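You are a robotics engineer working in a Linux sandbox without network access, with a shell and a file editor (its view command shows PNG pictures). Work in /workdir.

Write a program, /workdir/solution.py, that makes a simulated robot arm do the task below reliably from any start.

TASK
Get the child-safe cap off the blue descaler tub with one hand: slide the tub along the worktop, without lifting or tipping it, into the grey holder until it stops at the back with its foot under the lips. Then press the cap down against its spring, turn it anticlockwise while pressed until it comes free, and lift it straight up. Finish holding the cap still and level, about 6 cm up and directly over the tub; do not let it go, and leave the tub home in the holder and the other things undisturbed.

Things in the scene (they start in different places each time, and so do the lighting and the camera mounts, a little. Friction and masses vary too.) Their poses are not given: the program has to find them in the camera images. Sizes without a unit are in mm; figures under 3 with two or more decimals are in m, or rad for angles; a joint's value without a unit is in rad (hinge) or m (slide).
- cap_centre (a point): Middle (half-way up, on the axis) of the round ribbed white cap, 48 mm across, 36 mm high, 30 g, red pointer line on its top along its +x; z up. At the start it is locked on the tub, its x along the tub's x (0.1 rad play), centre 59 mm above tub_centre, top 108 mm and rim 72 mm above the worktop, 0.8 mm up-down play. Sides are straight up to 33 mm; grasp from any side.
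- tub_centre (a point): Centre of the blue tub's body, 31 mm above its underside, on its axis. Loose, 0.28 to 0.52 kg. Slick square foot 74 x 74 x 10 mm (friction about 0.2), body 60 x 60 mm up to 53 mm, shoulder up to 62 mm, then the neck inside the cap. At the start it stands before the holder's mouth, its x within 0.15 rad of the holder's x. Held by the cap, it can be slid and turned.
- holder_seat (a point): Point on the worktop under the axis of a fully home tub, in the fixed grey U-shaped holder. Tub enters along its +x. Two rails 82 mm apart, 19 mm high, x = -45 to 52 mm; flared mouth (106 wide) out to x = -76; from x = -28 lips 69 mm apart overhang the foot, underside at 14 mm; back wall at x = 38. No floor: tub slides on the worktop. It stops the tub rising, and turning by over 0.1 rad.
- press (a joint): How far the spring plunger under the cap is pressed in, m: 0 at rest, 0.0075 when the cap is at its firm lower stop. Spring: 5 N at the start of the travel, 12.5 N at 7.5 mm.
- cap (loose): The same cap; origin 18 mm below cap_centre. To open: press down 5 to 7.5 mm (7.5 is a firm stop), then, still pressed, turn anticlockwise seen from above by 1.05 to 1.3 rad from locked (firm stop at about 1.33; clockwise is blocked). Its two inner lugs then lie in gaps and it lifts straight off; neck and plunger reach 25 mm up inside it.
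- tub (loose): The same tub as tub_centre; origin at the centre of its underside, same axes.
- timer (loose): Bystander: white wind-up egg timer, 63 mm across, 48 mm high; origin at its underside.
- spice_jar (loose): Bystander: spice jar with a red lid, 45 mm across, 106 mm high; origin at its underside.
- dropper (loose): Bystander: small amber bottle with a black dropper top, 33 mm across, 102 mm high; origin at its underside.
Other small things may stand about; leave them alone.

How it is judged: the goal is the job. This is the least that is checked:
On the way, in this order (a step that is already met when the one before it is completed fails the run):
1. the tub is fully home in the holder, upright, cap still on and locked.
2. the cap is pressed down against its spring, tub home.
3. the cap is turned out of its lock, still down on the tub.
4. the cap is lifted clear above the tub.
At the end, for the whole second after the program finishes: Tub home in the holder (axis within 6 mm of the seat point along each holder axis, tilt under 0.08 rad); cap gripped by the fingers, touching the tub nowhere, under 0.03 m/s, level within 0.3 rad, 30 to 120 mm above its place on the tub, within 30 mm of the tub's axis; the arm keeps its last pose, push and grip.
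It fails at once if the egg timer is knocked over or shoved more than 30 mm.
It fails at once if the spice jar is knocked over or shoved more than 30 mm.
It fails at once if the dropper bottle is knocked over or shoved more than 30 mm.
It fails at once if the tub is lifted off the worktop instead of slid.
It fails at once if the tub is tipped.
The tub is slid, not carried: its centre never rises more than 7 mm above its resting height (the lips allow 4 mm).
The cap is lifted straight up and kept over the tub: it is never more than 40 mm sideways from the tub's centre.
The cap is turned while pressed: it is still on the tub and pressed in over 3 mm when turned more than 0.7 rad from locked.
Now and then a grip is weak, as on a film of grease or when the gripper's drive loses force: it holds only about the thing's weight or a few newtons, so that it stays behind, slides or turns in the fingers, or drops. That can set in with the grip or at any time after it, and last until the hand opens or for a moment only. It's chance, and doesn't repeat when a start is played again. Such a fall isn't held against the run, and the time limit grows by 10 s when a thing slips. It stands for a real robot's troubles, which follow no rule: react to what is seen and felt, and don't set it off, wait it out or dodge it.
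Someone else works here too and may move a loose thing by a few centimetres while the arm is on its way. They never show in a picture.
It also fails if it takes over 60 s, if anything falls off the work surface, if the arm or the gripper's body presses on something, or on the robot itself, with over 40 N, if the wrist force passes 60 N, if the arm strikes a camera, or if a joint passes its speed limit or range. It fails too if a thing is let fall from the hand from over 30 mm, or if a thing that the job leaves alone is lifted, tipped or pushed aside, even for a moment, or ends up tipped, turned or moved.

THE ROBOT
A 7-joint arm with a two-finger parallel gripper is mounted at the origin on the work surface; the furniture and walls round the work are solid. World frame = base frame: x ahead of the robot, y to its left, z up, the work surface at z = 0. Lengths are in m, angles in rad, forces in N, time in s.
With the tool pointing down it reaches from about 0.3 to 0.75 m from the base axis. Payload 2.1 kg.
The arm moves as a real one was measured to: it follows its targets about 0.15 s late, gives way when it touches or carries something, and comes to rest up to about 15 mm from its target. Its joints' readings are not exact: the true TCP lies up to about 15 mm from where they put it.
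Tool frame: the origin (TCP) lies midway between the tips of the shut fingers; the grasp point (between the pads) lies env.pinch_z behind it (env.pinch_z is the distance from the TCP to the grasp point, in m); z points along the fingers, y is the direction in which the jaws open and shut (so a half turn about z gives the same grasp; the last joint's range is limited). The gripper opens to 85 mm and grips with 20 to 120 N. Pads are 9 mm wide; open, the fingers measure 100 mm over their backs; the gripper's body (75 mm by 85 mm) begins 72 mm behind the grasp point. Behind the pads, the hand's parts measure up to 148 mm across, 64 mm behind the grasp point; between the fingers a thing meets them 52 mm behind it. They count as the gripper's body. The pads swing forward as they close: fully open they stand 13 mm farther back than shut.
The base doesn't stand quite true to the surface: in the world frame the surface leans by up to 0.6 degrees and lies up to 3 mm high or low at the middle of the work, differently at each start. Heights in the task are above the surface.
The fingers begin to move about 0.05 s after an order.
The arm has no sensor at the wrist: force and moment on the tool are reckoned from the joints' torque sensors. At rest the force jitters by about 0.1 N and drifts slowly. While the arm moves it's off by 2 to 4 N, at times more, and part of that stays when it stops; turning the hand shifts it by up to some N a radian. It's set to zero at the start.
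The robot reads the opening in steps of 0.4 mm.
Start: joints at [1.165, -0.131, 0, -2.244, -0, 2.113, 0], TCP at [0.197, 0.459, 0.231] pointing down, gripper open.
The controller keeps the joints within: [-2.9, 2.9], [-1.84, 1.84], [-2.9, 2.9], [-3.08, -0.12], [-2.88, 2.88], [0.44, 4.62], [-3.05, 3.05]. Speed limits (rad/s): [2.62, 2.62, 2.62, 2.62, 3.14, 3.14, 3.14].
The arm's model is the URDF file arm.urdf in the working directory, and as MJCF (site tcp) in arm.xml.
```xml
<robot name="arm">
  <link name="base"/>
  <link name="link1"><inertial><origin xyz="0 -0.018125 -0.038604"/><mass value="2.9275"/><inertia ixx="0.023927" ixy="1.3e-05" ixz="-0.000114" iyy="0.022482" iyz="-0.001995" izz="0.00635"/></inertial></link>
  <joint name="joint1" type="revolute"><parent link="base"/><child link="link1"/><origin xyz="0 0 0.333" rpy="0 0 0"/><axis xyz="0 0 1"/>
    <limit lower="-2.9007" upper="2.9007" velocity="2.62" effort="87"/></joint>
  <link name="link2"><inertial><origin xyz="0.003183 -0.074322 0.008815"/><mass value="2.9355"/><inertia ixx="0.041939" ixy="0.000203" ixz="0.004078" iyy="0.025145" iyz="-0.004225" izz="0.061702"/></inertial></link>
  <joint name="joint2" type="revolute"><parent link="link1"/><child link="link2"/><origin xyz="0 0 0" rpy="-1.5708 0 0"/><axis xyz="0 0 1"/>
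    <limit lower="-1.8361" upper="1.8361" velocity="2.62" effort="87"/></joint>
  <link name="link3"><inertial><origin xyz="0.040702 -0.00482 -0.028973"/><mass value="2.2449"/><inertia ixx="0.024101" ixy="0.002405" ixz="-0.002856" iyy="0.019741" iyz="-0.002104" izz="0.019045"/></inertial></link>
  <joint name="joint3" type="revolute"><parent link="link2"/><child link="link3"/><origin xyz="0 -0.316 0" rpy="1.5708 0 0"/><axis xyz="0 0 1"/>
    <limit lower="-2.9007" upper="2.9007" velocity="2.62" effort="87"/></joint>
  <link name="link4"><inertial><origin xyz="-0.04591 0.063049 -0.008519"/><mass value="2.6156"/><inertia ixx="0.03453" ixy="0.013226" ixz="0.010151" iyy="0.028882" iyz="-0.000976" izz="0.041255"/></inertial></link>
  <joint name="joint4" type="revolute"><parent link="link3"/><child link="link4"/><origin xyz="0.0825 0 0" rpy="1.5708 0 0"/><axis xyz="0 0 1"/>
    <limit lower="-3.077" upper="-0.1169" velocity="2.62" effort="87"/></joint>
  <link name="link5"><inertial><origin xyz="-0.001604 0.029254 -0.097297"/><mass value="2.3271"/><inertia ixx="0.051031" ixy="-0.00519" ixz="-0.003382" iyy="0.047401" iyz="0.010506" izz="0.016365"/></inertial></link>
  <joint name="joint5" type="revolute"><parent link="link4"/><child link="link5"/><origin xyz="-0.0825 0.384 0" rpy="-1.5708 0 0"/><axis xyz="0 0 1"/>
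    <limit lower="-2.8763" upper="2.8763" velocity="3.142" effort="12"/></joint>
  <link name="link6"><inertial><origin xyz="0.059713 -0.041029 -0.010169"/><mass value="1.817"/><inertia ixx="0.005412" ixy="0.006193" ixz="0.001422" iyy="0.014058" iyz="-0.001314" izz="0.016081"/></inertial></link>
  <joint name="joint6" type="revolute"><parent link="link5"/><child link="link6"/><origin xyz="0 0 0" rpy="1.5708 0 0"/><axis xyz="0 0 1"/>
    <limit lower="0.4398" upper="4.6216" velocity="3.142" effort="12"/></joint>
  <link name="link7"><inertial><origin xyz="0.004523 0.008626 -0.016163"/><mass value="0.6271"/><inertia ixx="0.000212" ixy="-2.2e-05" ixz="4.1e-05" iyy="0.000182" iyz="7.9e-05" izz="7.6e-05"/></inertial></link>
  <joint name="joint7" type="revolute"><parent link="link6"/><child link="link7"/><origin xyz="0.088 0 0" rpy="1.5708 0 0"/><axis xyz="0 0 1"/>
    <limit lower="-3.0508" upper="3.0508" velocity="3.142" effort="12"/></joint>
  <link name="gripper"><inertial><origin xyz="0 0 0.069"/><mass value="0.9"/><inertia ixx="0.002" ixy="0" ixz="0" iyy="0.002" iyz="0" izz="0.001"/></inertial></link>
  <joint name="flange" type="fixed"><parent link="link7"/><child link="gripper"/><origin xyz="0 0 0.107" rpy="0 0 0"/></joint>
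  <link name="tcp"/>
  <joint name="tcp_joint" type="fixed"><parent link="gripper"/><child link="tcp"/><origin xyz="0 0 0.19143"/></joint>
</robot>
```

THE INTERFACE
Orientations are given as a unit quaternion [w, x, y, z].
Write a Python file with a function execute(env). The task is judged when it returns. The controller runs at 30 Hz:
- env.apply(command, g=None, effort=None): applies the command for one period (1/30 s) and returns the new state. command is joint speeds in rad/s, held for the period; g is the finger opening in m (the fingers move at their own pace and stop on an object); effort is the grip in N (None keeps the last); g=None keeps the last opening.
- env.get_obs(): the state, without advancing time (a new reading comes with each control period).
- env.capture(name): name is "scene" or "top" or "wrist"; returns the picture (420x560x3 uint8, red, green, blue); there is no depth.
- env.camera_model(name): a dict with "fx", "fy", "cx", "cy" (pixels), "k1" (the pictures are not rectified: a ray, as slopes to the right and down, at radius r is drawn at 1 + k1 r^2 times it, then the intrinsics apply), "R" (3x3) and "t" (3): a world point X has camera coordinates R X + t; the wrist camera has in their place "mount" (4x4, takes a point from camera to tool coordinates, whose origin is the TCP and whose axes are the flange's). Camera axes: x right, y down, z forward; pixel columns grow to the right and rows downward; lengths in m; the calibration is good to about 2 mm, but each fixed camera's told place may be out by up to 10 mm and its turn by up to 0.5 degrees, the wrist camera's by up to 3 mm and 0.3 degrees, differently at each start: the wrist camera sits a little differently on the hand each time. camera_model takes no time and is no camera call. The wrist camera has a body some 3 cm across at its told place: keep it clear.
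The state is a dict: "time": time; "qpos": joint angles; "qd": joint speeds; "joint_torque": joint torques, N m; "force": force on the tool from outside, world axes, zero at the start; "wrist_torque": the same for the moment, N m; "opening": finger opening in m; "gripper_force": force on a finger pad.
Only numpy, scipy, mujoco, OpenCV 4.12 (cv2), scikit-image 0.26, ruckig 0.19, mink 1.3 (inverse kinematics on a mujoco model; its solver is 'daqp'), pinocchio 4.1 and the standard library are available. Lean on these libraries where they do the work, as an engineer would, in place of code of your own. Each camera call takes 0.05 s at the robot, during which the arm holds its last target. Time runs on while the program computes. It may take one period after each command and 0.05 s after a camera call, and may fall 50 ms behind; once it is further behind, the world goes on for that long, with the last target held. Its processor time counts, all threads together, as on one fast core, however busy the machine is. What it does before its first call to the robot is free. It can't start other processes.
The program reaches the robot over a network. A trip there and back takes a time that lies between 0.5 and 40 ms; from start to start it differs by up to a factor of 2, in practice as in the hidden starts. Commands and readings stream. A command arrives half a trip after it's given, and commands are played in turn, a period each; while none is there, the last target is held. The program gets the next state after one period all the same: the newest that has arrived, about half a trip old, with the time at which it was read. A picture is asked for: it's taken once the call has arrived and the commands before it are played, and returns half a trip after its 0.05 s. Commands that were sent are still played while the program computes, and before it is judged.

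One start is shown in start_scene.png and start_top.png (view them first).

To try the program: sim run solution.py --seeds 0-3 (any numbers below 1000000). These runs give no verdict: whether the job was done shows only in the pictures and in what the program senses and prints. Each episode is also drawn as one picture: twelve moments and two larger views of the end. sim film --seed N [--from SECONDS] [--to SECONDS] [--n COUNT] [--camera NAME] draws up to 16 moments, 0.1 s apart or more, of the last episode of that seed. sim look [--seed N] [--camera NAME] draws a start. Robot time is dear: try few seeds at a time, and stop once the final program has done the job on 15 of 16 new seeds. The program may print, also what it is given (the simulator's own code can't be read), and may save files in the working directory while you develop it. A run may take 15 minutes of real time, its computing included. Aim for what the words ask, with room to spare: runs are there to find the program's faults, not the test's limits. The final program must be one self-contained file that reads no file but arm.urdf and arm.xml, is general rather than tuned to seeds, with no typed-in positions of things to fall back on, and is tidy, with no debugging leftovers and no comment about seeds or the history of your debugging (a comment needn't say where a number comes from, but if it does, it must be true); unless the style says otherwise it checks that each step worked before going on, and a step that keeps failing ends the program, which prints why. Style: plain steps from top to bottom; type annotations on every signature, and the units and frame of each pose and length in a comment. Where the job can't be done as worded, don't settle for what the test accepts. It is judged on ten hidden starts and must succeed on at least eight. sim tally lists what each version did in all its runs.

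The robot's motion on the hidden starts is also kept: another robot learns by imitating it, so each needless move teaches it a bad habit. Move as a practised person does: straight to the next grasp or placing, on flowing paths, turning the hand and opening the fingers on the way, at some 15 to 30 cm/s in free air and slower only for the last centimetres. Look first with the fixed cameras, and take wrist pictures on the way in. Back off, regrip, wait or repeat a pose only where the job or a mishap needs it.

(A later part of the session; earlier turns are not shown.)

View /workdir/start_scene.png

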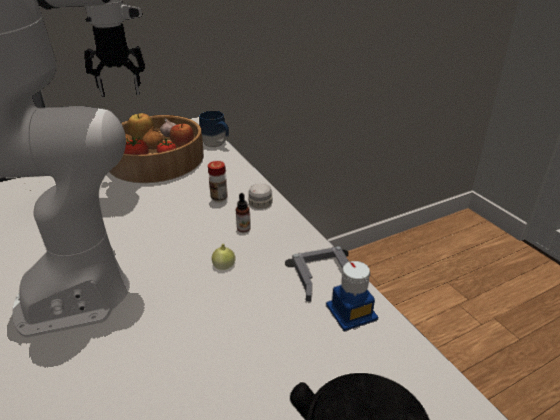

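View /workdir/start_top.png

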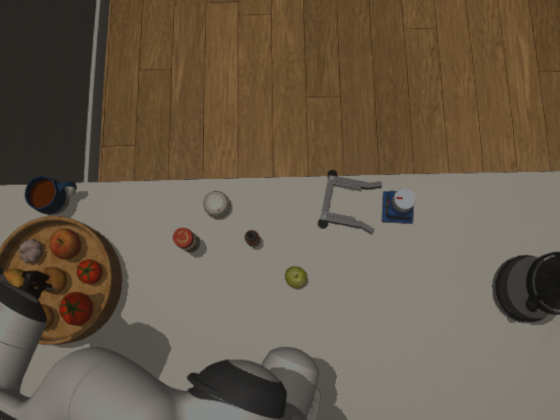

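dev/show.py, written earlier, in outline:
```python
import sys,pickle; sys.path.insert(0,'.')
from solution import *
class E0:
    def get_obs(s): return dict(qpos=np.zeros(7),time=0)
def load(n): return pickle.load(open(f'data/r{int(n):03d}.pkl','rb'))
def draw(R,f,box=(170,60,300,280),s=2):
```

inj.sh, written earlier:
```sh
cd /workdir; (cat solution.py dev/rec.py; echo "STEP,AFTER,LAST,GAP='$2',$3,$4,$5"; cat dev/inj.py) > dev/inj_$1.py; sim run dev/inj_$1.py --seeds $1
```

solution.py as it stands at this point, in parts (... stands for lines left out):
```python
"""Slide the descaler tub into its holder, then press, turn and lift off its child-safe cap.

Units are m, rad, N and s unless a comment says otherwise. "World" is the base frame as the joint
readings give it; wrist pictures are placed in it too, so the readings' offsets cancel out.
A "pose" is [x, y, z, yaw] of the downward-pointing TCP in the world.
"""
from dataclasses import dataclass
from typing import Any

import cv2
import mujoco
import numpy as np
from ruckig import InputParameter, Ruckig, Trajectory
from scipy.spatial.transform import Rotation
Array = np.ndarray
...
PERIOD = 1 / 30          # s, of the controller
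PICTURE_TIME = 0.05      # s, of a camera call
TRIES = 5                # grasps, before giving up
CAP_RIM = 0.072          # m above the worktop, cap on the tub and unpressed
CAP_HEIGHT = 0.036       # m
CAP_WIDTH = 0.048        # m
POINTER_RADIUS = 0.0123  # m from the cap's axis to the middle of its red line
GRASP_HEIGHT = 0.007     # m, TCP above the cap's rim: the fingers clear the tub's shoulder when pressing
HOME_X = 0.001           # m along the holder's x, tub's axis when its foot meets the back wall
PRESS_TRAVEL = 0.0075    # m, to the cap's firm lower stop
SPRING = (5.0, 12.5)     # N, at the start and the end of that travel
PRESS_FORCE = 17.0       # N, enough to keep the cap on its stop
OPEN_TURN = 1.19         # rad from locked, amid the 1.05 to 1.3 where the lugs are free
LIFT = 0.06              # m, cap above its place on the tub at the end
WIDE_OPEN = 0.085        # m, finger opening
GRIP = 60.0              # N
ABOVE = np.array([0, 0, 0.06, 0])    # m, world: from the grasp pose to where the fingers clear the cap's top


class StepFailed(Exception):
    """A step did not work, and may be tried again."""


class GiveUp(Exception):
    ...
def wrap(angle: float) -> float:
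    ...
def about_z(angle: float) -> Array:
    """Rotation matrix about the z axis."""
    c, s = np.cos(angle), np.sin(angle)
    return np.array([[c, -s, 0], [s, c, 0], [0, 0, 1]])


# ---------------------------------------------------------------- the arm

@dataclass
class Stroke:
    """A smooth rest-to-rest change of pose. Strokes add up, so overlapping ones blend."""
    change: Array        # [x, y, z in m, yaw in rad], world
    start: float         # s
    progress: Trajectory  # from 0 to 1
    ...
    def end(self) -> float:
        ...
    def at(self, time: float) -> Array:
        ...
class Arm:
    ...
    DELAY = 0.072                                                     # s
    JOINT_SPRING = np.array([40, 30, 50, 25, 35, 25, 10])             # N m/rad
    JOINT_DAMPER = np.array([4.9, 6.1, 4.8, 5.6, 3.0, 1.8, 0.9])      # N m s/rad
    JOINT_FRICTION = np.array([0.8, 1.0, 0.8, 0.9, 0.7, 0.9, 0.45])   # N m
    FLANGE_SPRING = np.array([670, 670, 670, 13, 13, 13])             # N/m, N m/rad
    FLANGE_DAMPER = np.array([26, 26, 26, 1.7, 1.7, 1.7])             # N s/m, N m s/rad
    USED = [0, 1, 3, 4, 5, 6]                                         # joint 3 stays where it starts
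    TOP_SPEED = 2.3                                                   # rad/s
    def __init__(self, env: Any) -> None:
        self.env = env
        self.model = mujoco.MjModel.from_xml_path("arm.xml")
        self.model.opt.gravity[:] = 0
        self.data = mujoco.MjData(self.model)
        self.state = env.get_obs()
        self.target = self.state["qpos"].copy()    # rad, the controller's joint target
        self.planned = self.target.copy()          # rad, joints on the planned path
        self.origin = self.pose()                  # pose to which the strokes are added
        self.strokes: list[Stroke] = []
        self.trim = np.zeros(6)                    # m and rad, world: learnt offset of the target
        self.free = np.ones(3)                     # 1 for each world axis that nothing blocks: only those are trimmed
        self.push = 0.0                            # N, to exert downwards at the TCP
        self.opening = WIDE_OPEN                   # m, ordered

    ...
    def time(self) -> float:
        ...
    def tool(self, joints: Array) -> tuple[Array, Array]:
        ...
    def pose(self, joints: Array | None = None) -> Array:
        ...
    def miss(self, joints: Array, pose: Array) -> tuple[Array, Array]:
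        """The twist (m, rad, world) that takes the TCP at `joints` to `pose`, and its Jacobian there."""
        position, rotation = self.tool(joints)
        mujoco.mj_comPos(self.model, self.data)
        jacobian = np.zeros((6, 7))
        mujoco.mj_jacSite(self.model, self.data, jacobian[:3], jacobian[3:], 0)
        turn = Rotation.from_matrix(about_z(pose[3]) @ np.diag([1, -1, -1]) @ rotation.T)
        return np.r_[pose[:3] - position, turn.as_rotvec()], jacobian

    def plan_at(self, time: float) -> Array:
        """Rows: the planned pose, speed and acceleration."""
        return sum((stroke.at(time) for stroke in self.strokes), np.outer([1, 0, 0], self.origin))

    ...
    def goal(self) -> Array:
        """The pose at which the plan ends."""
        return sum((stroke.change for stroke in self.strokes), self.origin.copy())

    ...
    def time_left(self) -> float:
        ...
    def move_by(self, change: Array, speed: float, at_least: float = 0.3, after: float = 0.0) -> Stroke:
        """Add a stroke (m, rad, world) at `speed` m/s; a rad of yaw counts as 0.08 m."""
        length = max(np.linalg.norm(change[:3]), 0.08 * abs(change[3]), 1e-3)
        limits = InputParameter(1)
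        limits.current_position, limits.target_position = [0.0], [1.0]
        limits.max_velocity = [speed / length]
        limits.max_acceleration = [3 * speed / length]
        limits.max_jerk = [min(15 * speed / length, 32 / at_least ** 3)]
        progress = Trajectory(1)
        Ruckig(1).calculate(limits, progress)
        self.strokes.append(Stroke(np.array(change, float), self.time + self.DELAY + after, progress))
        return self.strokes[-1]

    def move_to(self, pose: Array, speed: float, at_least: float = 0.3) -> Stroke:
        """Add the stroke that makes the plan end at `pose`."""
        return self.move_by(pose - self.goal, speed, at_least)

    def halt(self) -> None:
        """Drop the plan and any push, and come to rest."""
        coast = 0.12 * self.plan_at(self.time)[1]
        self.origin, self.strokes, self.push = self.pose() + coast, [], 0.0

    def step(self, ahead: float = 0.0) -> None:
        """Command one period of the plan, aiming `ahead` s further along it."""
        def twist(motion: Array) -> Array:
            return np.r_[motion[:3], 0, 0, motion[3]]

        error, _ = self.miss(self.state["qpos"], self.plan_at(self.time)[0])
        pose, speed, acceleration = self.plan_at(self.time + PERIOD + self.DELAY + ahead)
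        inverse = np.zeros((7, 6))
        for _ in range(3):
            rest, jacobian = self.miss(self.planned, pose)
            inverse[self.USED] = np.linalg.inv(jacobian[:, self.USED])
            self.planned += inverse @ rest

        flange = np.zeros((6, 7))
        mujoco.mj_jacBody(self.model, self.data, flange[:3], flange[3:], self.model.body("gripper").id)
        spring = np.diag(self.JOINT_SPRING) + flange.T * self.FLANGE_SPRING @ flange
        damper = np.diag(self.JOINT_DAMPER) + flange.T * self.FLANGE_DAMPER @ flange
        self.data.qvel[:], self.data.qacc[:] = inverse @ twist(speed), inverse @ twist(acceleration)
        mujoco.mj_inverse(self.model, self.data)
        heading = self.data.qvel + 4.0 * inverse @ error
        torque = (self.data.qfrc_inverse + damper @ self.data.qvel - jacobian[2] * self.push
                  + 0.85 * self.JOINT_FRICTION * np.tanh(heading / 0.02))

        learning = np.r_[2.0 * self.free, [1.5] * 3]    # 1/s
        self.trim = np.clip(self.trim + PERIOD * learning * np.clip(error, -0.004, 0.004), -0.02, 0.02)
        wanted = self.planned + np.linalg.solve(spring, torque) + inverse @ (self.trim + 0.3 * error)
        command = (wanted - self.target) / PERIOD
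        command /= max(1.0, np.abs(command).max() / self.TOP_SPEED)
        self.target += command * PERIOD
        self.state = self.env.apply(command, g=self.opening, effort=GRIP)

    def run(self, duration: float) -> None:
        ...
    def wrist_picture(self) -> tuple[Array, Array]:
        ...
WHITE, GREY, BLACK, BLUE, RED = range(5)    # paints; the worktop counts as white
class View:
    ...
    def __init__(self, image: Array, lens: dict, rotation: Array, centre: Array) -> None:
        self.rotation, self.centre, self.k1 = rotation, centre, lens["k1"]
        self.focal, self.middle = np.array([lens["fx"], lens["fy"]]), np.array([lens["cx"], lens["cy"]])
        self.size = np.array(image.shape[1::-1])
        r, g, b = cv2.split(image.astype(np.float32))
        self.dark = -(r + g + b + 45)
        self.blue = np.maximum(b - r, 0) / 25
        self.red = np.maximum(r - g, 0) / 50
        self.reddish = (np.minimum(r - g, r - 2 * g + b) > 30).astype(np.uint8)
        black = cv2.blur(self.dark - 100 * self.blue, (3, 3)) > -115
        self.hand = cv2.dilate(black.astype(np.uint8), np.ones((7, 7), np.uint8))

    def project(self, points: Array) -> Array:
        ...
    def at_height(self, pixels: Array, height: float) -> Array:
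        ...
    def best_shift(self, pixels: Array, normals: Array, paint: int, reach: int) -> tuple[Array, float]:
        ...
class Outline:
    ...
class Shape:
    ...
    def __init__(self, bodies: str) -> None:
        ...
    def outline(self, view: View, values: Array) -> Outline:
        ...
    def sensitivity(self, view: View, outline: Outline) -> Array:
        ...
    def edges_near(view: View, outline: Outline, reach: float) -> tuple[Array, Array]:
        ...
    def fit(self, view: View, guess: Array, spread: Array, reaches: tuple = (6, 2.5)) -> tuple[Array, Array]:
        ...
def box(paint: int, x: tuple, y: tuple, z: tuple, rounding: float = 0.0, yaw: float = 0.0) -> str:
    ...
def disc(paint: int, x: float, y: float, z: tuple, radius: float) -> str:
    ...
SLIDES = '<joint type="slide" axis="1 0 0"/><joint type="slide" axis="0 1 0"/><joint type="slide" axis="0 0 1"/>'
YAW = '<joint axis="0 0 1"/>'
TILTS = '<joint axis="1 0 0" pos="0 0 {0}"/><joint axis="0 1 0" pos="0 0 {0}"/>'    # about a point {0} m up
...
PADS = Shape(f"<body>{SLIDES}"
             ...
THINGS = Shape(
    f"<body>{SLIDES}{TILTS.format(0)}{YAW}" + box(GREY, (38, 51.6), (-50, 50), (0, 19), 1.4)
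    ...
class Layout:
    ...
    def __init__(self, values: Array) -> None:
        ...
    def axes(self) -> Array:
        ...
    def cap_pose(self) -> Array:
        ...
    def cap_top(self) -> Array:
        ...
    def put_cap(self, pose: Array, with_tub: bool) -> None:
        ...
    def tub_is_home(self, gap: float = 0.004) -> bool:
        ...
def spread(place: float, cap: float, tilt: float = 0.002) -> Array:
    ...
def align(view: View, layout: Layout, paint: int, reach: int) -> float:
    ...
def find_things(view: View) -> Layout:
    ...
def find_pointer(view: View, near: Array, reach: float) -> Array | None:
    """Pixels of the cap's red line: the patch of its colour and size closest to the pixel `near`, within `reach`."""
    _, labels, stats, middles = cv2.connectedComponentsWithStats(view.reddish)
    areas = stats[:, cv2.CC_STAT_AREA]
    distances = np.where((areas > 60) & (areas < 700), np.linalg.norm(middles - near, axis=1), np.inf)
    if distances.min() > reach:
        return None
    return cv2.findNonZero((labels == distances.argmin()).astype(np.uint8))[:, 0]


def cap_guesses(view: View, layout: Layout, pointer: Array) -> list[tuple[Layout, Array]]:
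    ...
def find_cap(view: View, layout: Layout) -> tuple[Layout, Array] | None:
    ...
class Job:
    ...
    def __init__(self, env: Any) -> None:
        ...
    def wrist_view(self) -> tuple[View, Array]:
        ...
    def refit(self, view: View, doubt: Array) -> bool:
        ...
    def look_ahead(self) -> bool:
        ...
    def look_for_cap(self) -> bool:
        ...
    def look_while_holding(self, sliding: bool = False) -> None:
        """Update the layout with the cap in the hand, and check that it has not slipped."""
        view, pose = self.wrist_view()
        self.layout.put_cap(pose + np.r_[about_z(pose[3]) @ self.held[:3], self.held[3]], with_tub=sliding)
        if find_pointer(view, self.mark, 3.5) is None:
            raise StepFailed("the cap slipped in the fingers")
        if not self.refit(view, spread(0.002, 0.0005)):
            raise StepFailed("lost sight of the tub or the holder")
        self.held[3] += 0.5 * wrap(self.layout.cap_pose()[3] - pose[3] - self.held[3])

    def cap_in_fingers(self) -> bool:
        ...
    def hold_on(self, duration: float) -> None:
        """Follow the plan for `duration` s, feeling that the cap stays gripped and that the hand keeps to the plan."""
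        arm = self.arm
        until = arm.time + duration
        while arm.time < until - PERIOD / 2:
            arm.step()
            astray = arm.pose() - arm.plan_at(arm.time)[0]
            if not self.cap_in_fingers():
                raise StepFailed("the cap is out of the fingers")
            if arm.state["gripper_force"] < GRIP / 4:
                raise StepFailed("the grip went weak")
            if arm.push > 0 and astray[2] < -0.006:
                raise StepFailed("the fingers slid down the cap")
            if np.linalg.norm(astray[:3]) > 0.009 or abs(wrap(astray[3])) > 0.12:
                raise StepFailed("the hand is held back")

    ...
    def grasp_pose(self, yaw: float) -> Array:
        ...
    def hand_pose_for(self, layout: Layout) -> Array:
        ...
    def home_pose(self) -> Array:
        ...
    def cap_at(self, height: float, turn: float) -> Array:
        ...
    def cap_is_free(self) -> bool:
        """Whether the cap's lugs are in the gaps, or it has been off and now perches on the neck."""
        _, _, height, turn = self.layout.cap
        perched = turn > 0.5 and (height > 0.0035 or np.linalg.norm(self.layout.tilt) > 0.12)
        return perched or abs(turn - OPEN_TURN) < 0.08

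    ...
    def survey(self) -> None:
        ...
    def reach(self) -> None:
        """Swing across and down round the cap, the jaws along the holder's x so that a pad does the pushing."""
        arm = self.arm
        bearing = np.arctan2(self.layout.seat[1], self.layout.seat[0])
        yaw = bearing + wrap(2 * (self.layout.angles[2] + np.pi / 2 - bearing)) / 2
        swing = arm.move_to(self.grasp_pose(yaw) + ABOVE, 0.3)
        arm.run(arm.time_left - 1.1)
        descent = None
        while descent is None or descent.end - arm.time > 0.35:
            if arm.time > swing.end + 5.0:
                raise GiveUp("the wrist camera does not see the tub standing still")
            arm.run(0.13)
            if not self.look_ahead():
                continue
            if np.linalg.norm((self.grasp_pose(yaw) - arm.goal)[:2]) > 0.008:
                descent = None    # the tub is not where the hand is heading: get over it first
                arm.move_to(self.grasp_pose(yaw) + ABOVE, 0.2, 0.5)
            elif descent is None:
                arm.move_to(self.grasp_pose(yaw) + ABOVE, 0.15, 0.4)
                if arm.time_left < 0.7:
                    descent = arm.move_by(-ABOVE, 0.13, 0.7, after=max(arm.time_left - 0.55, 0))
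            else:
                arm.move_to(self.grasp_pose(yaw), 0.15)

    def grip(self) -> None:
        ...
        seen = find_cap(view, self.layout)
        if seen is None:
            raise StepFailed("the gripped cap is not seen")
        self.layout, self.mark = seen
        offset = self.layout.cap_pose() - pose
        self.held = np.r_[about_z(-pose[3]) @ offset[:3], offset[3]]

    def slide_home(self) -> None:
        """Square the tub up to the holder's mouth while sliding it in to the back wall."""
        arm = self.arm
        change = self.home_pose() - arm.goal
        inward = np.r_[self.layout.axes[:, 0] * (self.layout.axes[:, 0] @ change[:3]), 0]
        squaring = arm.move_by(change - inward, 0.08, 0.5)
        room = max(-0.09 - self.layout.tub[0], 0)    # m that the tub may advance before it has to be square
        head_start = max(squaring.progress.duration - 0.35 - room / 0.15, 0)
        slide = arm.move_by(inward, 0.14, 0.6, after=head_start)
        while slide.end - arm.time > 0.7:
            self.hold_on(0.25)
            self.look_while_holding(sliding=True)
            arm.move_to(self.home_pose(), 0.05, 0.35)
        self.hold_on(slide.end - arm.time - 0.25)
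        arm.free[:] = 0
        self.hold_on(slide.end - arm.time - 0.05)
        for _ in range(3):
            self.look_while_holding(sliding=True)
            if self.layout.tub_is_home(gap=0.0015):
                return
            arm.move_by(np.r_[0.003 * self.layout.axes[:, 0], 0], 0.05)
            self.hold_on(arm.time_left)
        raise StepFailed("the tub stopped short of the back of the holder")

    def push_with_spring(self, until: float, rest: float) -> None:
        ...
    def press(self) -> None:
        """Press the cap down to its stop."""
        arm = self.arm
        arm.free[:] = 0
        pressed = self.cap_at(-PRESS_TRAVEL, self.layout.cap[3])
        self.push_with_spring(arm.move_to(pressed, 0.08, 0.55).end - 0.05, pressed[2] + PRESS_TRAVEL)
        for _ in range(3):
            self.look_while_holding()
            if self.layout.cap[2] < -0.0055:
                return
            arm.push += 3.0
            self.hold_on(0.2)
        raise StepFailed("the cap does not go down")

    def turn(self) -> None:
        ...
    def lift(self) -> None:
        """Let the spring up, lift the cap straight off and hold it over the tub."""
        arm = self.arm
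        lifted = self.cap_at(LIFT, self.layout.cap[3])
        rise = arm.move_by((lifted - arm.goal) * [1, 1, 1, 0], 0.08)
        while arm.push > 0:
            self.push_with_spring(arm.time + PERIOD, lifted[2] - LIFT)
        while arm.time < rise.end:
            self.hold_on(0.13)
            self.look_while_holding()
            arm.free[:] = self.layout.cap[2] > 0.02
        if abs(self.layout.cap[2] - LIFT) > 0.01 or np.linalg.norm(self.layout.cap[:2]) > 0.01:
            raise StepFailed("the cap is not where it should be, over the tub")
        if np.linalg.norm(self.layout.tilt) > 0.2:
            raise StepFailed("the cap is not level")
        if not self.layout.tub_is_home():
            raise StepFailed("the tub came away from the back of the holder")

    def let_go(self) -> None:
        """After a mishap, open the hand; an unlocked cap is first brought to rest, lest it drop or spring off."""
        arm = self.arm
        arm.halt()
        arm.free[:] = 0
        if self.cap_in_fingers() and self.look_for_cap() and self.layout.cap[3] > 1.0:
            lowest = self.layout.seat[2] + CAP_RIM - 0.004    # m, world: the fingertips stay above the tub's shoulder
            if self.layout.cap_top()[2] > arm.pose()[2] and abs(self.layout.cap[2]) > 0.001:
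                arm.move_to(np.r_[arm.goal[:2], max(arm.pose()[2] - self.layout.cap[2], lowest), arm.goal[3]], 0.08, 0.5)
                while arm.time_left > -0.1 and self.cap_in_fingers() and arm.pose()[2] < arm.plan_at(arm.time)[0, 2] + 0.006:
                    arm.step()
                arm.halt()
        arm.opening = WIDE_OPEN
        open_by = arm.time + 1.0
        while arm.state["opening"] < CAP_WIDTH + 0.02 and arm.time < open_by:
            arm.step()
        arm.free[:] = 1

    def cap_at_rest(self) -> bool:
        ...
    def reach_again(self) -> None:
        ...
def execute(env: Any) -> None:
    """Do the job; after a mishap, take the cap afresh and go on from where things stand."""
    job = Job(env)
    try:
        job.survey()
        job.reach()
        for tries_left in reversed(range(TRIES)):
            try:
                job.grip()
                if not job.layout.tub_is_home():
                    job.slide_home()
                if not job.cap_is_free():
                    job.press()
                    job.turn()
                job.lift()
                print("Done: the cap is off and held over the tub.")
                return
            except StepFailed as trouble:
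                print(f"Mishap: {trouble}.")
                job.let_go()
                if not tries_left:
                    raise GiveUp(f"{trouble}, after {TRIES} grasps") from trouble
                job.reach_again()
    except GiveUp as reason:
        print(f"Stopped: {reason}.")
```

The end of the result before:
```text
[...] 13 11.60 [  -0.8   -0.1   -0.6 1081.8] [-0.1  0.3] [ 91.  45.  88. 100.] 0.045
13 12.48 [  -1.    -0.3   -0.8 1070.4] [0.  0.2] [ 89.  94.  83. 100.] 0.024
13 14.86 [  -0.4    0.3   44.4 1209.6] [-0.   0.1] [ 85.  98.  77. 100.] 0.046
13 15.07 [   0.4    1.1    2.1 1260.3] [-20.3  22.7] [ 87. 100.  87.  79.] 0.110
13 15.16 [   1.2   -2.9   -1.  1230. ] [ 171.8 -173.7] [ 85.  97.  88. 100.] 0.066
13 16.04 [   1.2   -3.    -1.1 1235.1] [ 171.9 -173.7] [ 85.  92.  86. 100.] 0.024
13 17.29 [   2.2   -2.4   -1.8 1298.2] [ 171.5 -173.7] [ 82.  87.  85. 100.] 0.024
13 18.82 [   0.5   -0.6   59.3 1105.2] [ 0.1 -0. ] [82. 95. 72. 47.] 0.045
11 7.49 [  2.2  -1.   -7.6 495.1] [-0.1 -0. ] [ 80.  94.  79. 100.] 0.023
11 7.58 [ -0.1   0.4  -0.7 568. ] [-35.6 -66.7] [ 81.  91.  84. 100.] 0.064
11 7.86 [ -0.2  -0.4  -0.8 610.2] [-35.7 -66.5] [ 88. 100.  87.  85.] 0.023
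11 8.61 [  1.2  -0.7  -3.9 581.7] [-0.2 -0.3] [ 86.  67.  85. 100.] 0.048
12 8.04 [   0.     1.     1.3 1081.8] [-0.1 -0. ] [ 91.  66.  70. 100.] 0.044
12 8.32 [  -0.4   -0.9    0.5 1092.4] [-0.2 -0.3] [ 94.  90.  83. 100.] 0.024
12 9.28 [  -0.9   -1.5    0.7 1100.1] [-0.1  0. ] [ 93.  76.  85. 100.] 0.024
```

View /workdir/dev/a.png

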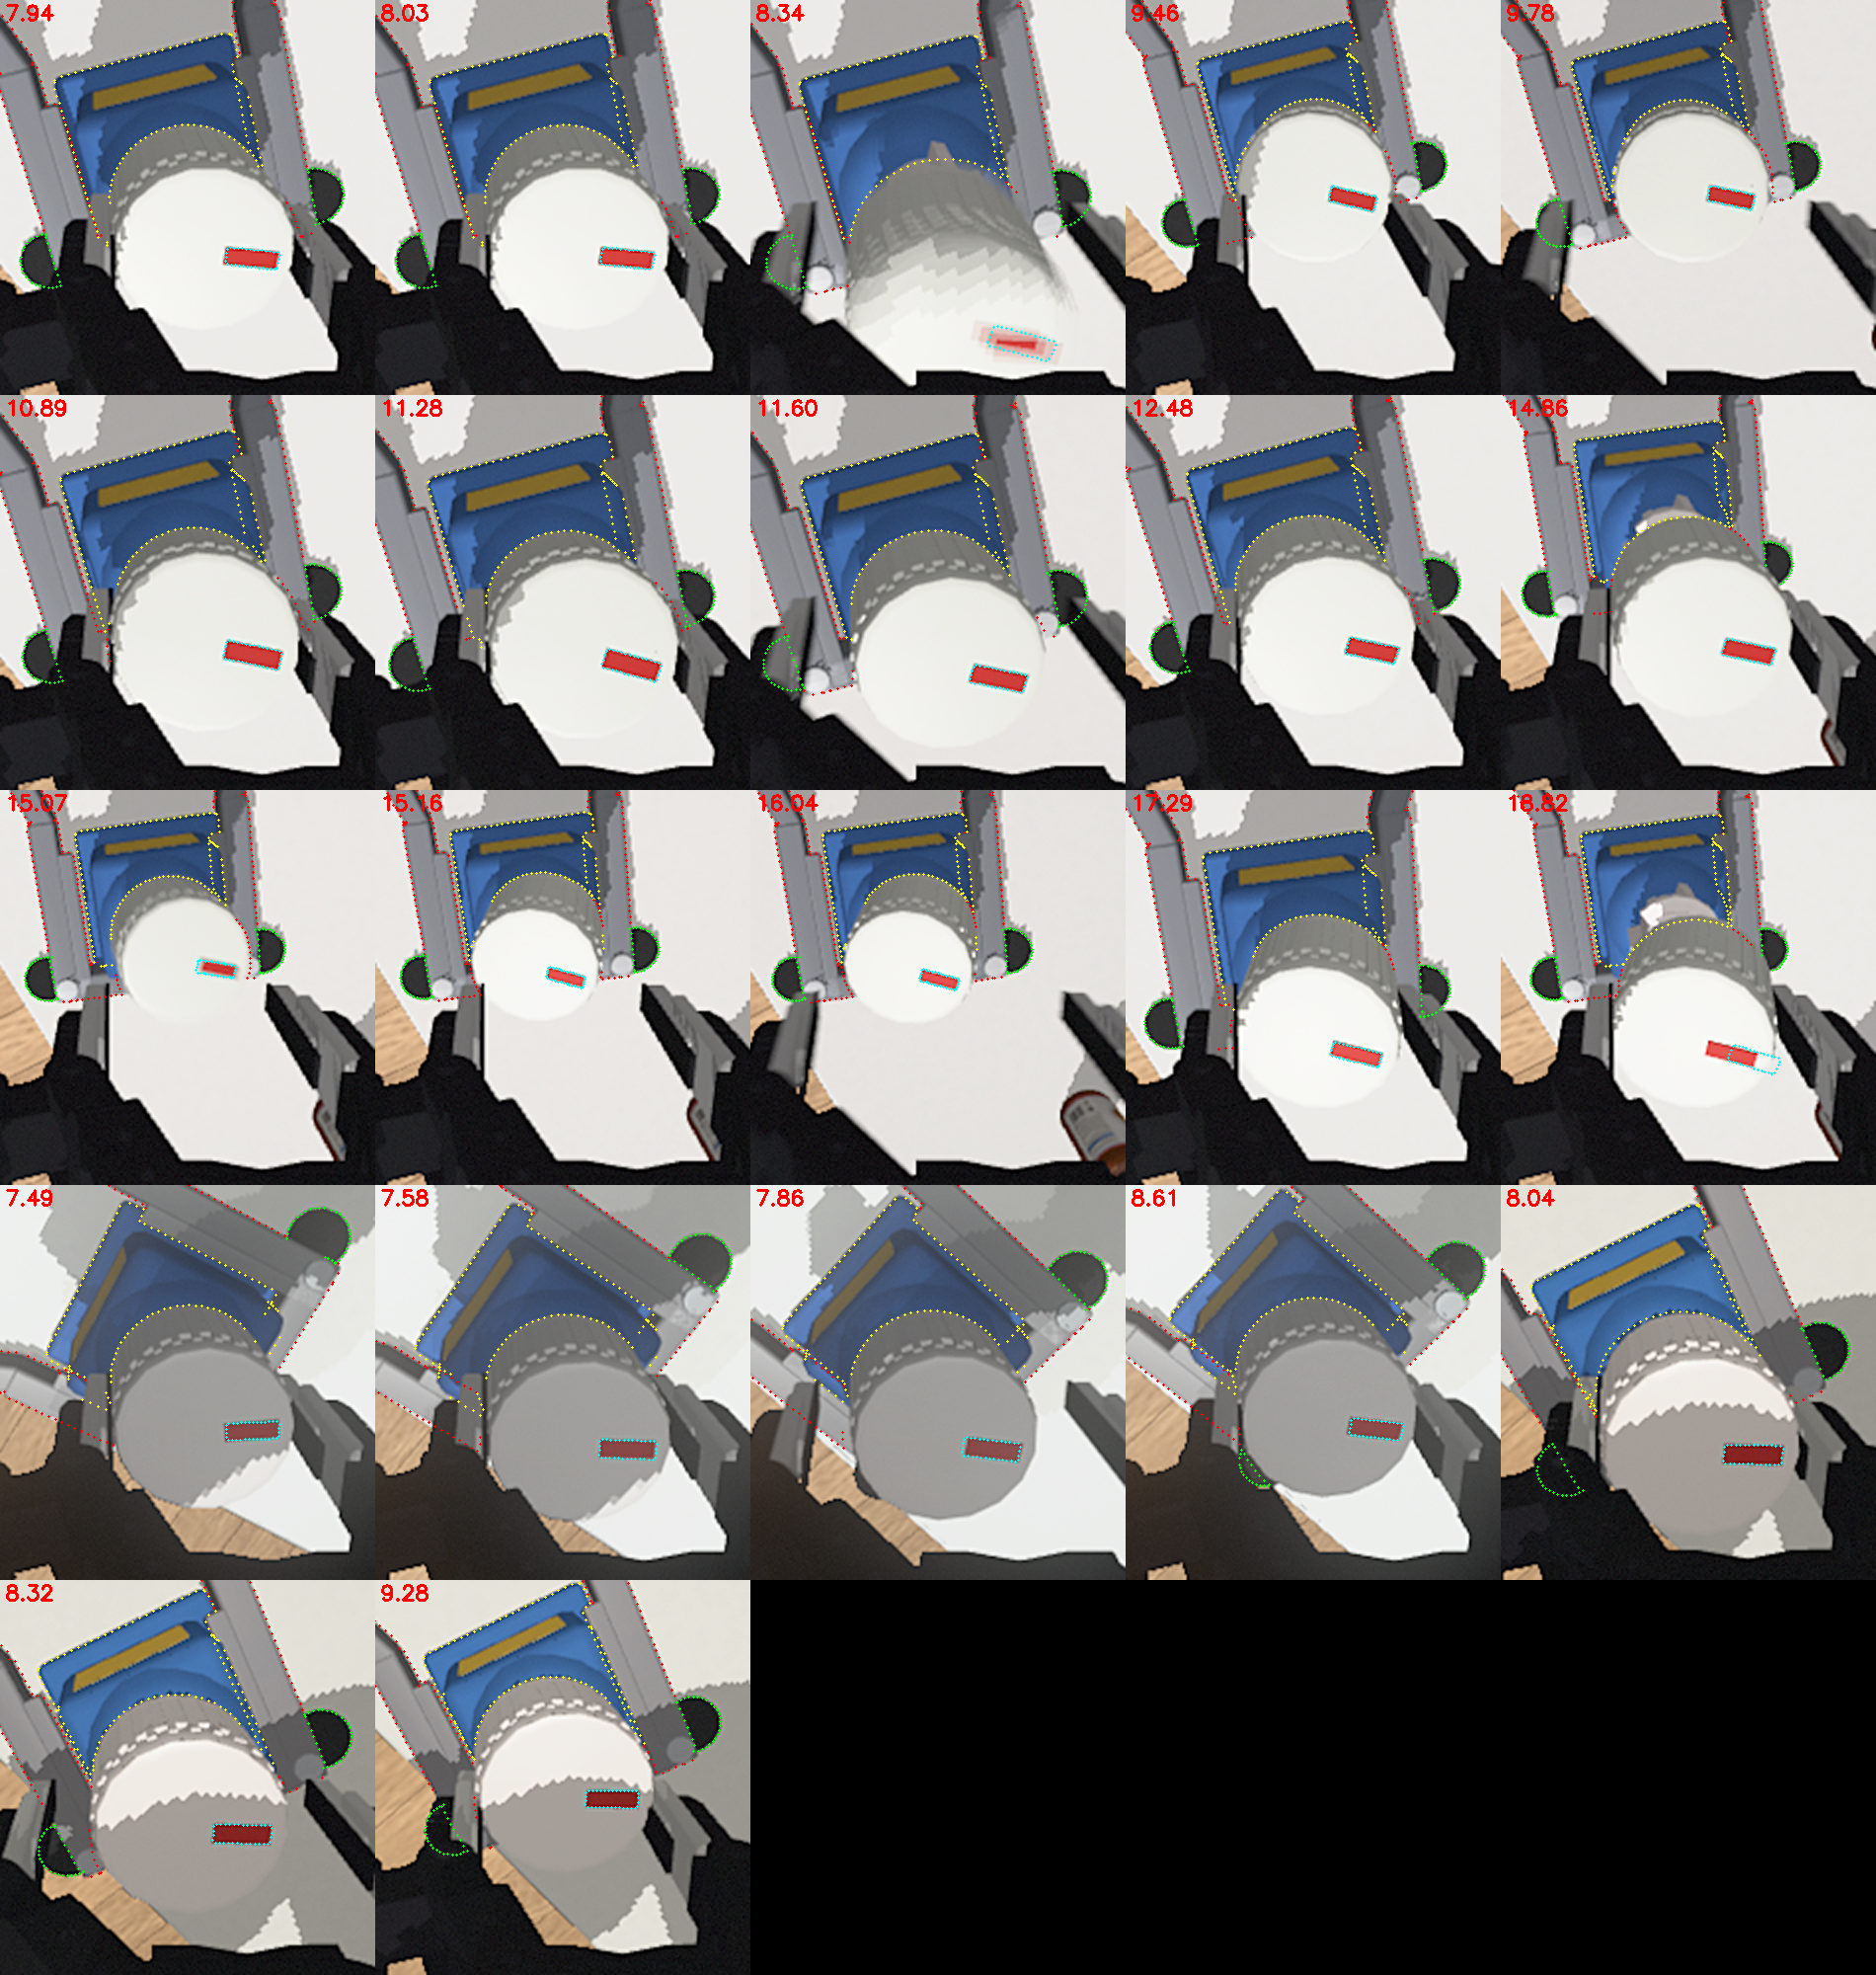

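```bash
cd /workdir; python - <<'E'
s=open('solution.py').read()
def rep(a,b):
    global s
    assert s.count(a)==1,a
    s=s.replace(a,b)
rep('''A "pose" is [x, y, z, yaw] of the downward-pointing TCP in the world.
''','''A "pose" is [x, y, z, yaw] of the downward-pointing TCP in the world. The arm's plan has two more
entries, the hand's lean about the world's x and y, which are zero unless a cap needs levelling.
''')
rep("change: Array        # [x, y, z in m, yaw in rad], world\n    start: float         # s\n    progress: Trajectory  # from 0 to 1",
    "change: Array           # [x, y, z (m), yaw, lean about x, lean about y (rad)], world\n    start: float            # s\n    progress: Trajectory    # from 0 to 1")
rep("self.origin = self.pose()                  # pose to which the strokes are added","self.origin = np.r_[self.pose(), 0, 0]     # pose and lean to which the strokes are added")
rep("takes the TCP at `joints` to `pose`, and its Jacobian there.","takes the TCP at `joints` to a pose and lean; and the Jacobian.")
rep("turn = Rotation.from_matrix(about_z(pose[3]) @ np.diag([1, -1, -1]) @ rotation.T)",
    "upright = Rotation.from_matrix(about_z(pose[3]) @ np.diag([1, -1, -1]) @ rotation.T)\n        turn = Rotation.from_rotvec([*pose[4:], 0]) * upright")
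rep("Rows: the planned pose, speed and acceleration.","Rows: the planned pose and lean, their speed and their acceleration.")
rep("return sum((stroke.change for stroke in self.strokes), self.origin.copy())","return self.plan_at(np.inf)[0, :4]")
rep('''a rad of yaw counts as 0.08 m."""
        length = max(np.linalg.norm(change[:3]), 0.08 * abs(change[3]), 1e-3)''','''a rad counts as 0.08 m. It lasts `at_least` s."""
        change = np.pad(change, (0, 6 - len(change)))
        length = max(np.linalg.norm(change[:3]), 0.08 * np.linalg.norm(change[3:]), 1e-3)''')
rep("Stroke(np.array(change, float), ","Stroke(change, ")
rep('''    def halt(self)''','''    def lean_to(self, lean: Array) -> None:
        """Add the stroke that leans the hand about the TCP by `lean` (rad about the world's x and y)."""
        self.move_by(np.r_[np.zeros(4), lean - self.plan_at(np.inf)[0, 4:]], 0.04)

    def halt(self)''')
rep('''        coast = 0.12 * self.plan_at(self.time)[1]
        self.origin, self.strokes, self.push = self.pose() + coast, [], 0.0
''','''        planned, speed, _ = self.plan_at(self.time)
        self.origin, self.strokes, self.push = np.r_[self.pose(), planned[4:]] + 0.12 * speed, [], 0.0
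''')
rep('''        def twist(motion: Array) -> Array:
            return np.r_[motion[:3], 0, 0, motion[3]]

''','')
rep("self.data.qvel[:], self.data.qacc[:] = inverse @ twist(speed), inverse @ twist(acceleration)",
    "as_twist = [0, 1, 2, 4, 5, 3]\n        self.data.qvel[:], self.data.qacc[:] = inverse @ speed[as_twist], inverse @ acceleration[as_twist]")
rep("astray = arm.pose() - arm.plan_at(arm.time)[0]","astray = arm.pose() - arm.plan_at(arm.time)[0, :4]")
rep('''        if np.linalg.norm(self.layout.tilt) > 0.2:
            raise StepFailed("the cap is not level")
''','')
rep('''    def let_go(self)''','''    def level(self) -> None:
        """Lean the hand so that a cap which was picked up askew is level."""
        self.arm.lean_to(-(about_z(self.layout.cap_pose()[3]) @ [*self.layout.tilt, 0])[:2])
        self.hold_on(self.arm.time_left)
        if find_pointer(self.wrist_view()[0], self.mark, SLIP) is None:
            raise StepFailed("the cap slipped in the fingers")

    def let_go(self)''')
rep("find_pointer(view, self.mark, 3.5)","find_pointer(view, self.mark, SLIP)")
rep("GRIP = 60.0              # N\n","GRIP = 60.0              # N\nSLIP = 3.5               # pixels that the red line may stray in the wrist picture while the cap is held\n")
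rep("                job.lift()\n","                job.lift()\n                if np.linalg.norm(job.layout.tilt) > 0.08:\n                    job.level()\n")
rep('''        arm = self.arm
        for _ in range(3):
            seen = self.cap_at_rest()''','''        arm = self.arm
        arm.lean_to(np.zeros(2))
        for _ in range(3):
            seen = self.cap_at_rest()''')
rep("perched = turn > 0.5 and (height > 0.0035 or np.linalg.norm(self.layout.tilt) > 0.12)","perched = height > 0.005 or (turn > 0.95 and np.linalg.norm(self.layout.tilt) > 0.12)")
rep('''        pressed = self.cap_at(-PRESS_TRAVEL, self.layout.cap[3])
''','''        pressed = self.cap_at(-PRESS_TRAVEL, self.layout.cap[3])
        unloaded = arm.state["force"][2]    # N, world
''')
rep('''            if self.layout.cap[2] < -0.0055:
''','''            on_stop = arm.state["force"][2] - unloaded > SPRING[1] + 5
            if -self.layout.cap[2] > (0.0035 if on_stop else 0.006):
''')
rep("        self.reddish = (np.minimum(r - g, r - 2 * g + b) > 30).astype(np.uint8)\n","        self.pure_red = np.minimum(r - g, r - 2 * g + b)    # near zero for wood and yellow\n")
rep('''    _, labels, stats, middles = cv2.connectedComponentsWithStats(view.reddish)
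''','''    window = cv2.getRectSubPix(view.pure_red, (int(2 * reach) + 30,) * 2, tuple(near))
    reddish = view.pure_red > np.clip(0.4 * window.max(), 16, 30)
    _, labels, stats, middles = cv2.connectedComponentsWithStats(reddish.astype(np.uint8))
''')
open('solution.py','w').write(s)
E
python - <<'E'
import sys; sys.path.insert(0,'dev')
from show import *
for n in range(2,14):
    R=load(n); c=R['cams']['wrist']; tg=[t for t,e in R['ev'] if e=='slide_home'][0]; P=[];pk=[]
    for f in R['fits']:
        nm,im,o=R['pics'][f[0]]
        if o['time']<tg-.1: continue
        v=View(im,c,f[1],f[2]); L=Layout(f[5]); p=find_pointer(v,v.project(L.cap_top()),90)
        if p is None: print('none',o['time']); continue
        P.append(p.mean(0)); pk.append(np.median(v.pure_red[p[:,1],p[:,0]]))
    print(n,'drift px',np.linalg.norm(np.array(P)-P[0],axis=1).max().round(2),'redness',min(pk),'bg',np.percentile(v.pure_red[:200],99))
E
bash dev/inj.sh 11 lift 0.9 99 0.049; bash dev/inj.sh 12 lift 0.0 0.2 0.0485;  bash dev/inj.sh 13 slide_home 0.7 99 0.0485; bash dev/inj.sh 14 lift 1.1 99 0.049
```

```text
2 drift px 0.15 redness 78.5 bg -1.0
3 drift px 0.78 redness 82.0 bg 7.0
4 drift px 1.44 redness 76.0 bg 2.0
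5 drift px 0.36 redness 79.0 bg 5.0
6 drift px 0.52 redness 95.0 bg 4.0
7 drift px 0.33 redness 85.0 bg 4.0
8 drift px 0.26 redness 62.0 bg 5.0
9 drift px 1.17 redness 95.0 bg 2.0
10 drift px 18.94 redness 103.0 bg 6.0
11 drift px 14.88 redness 54.0 bg 4.0
12 drift px 29.9 redness 81.0 bg 4.0
13 drift px 48.5 redness 67.0 bg 8.0
seed 11: ran (14.66 s, 0.21 s of it while the program computed)
  peaks (forces smoothed over 0.04 s; joint_speed as a share of its limit): {'wrist_N': 22.12, 'joint_speed': 0.51}
  printed:
    Mishap: the cap slipped in the fingers.
    Stopped: the cap is no longer upright on the tub.
    data/r014.pkl survey@0.0 reach@0.3 grip@3.7 slide_home@4.2 press@5.8 turn@6.5 lift@8.0 lift FAILED the cap slipped in the fingers@9.2 let_go@9.2 reach_again@9.5 reach_again FAILED the cap is no longer upright on the tub@13.4 end 13.4
seed 11 drawn, picture: /workdir/pics/film_15_11.png
1 run
seed 12: ran (12.31 s, 0.23 s of it while the program computed)
  peaks (forces smoothed over 0.04 s; joint_speed as a share of its limit): {'wrist_N': 21.15, 'joint_speed': 0.5}
  printed:
    Mishap: the fingers slid down the cap.
    Done: the cap is off and held over the tub.
    data/r015.pkl survey@0.0 reach@0.4 grip@3.5 slide_home@4.1 press@5.7 turn@6.4 lift@7.9 lift FAILED the fingers slid down the cap@8.1 let_go@8.1 reach_again@8.4 grip@8.7 lift@9.5 end 11.0
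seed 12 drawn, picture: /workdir/pics/film_16_12.png
1 run
seed 13: ran (11.79 s, 0.13 s of it while the program computed)
  peaks (forces smoothed over 0.04 s; joint_speed as a share of its limit): {'wrist_N': 18.73, 'joint_speed': 0.51}
  printed:
    Mishap: the cap slipped in the fingers.
    Done: the cap is off and held over the tub.
    data/r016.pkl survey@0.0 reach@0.3 grip@3.5 slide_home@4.0 slide_home FAILED the cap slipped in the fingers@5.6 let_go@5.6 reach_again@5.9 grip@6.2 press@6.8 turn@7.5 lift@9.0 end 10.5
seed 13 drawn, picture: /workdir/pics/film_17_13.png
1 run
seed 14: ran (15.52 s, 0.29 s of it while the program computed)
  peaks (forces smoothed over 0.04 s; joint_speed as a share of its limit): {'wrist_N': 20.94, 'joint_speed': 0.52}
  printed:
    Mishap: the cap slipped in the fingers.
    Done: the cap is off and held over the tub.
    data/r017.pkl survey@0.0 reach@0.4 grip@3.9 slide_home@4.4 press@5.9 turn@6.7 lift@8.2 lift FAILED the cap slipped in the fingers@9.6 let_go@9.6 reach_again@9.9 grip@10.1 lift@11.3 end 14.2
seed 14 drawn, picture: /workdir/pics/film_18_14.png
1 run
```

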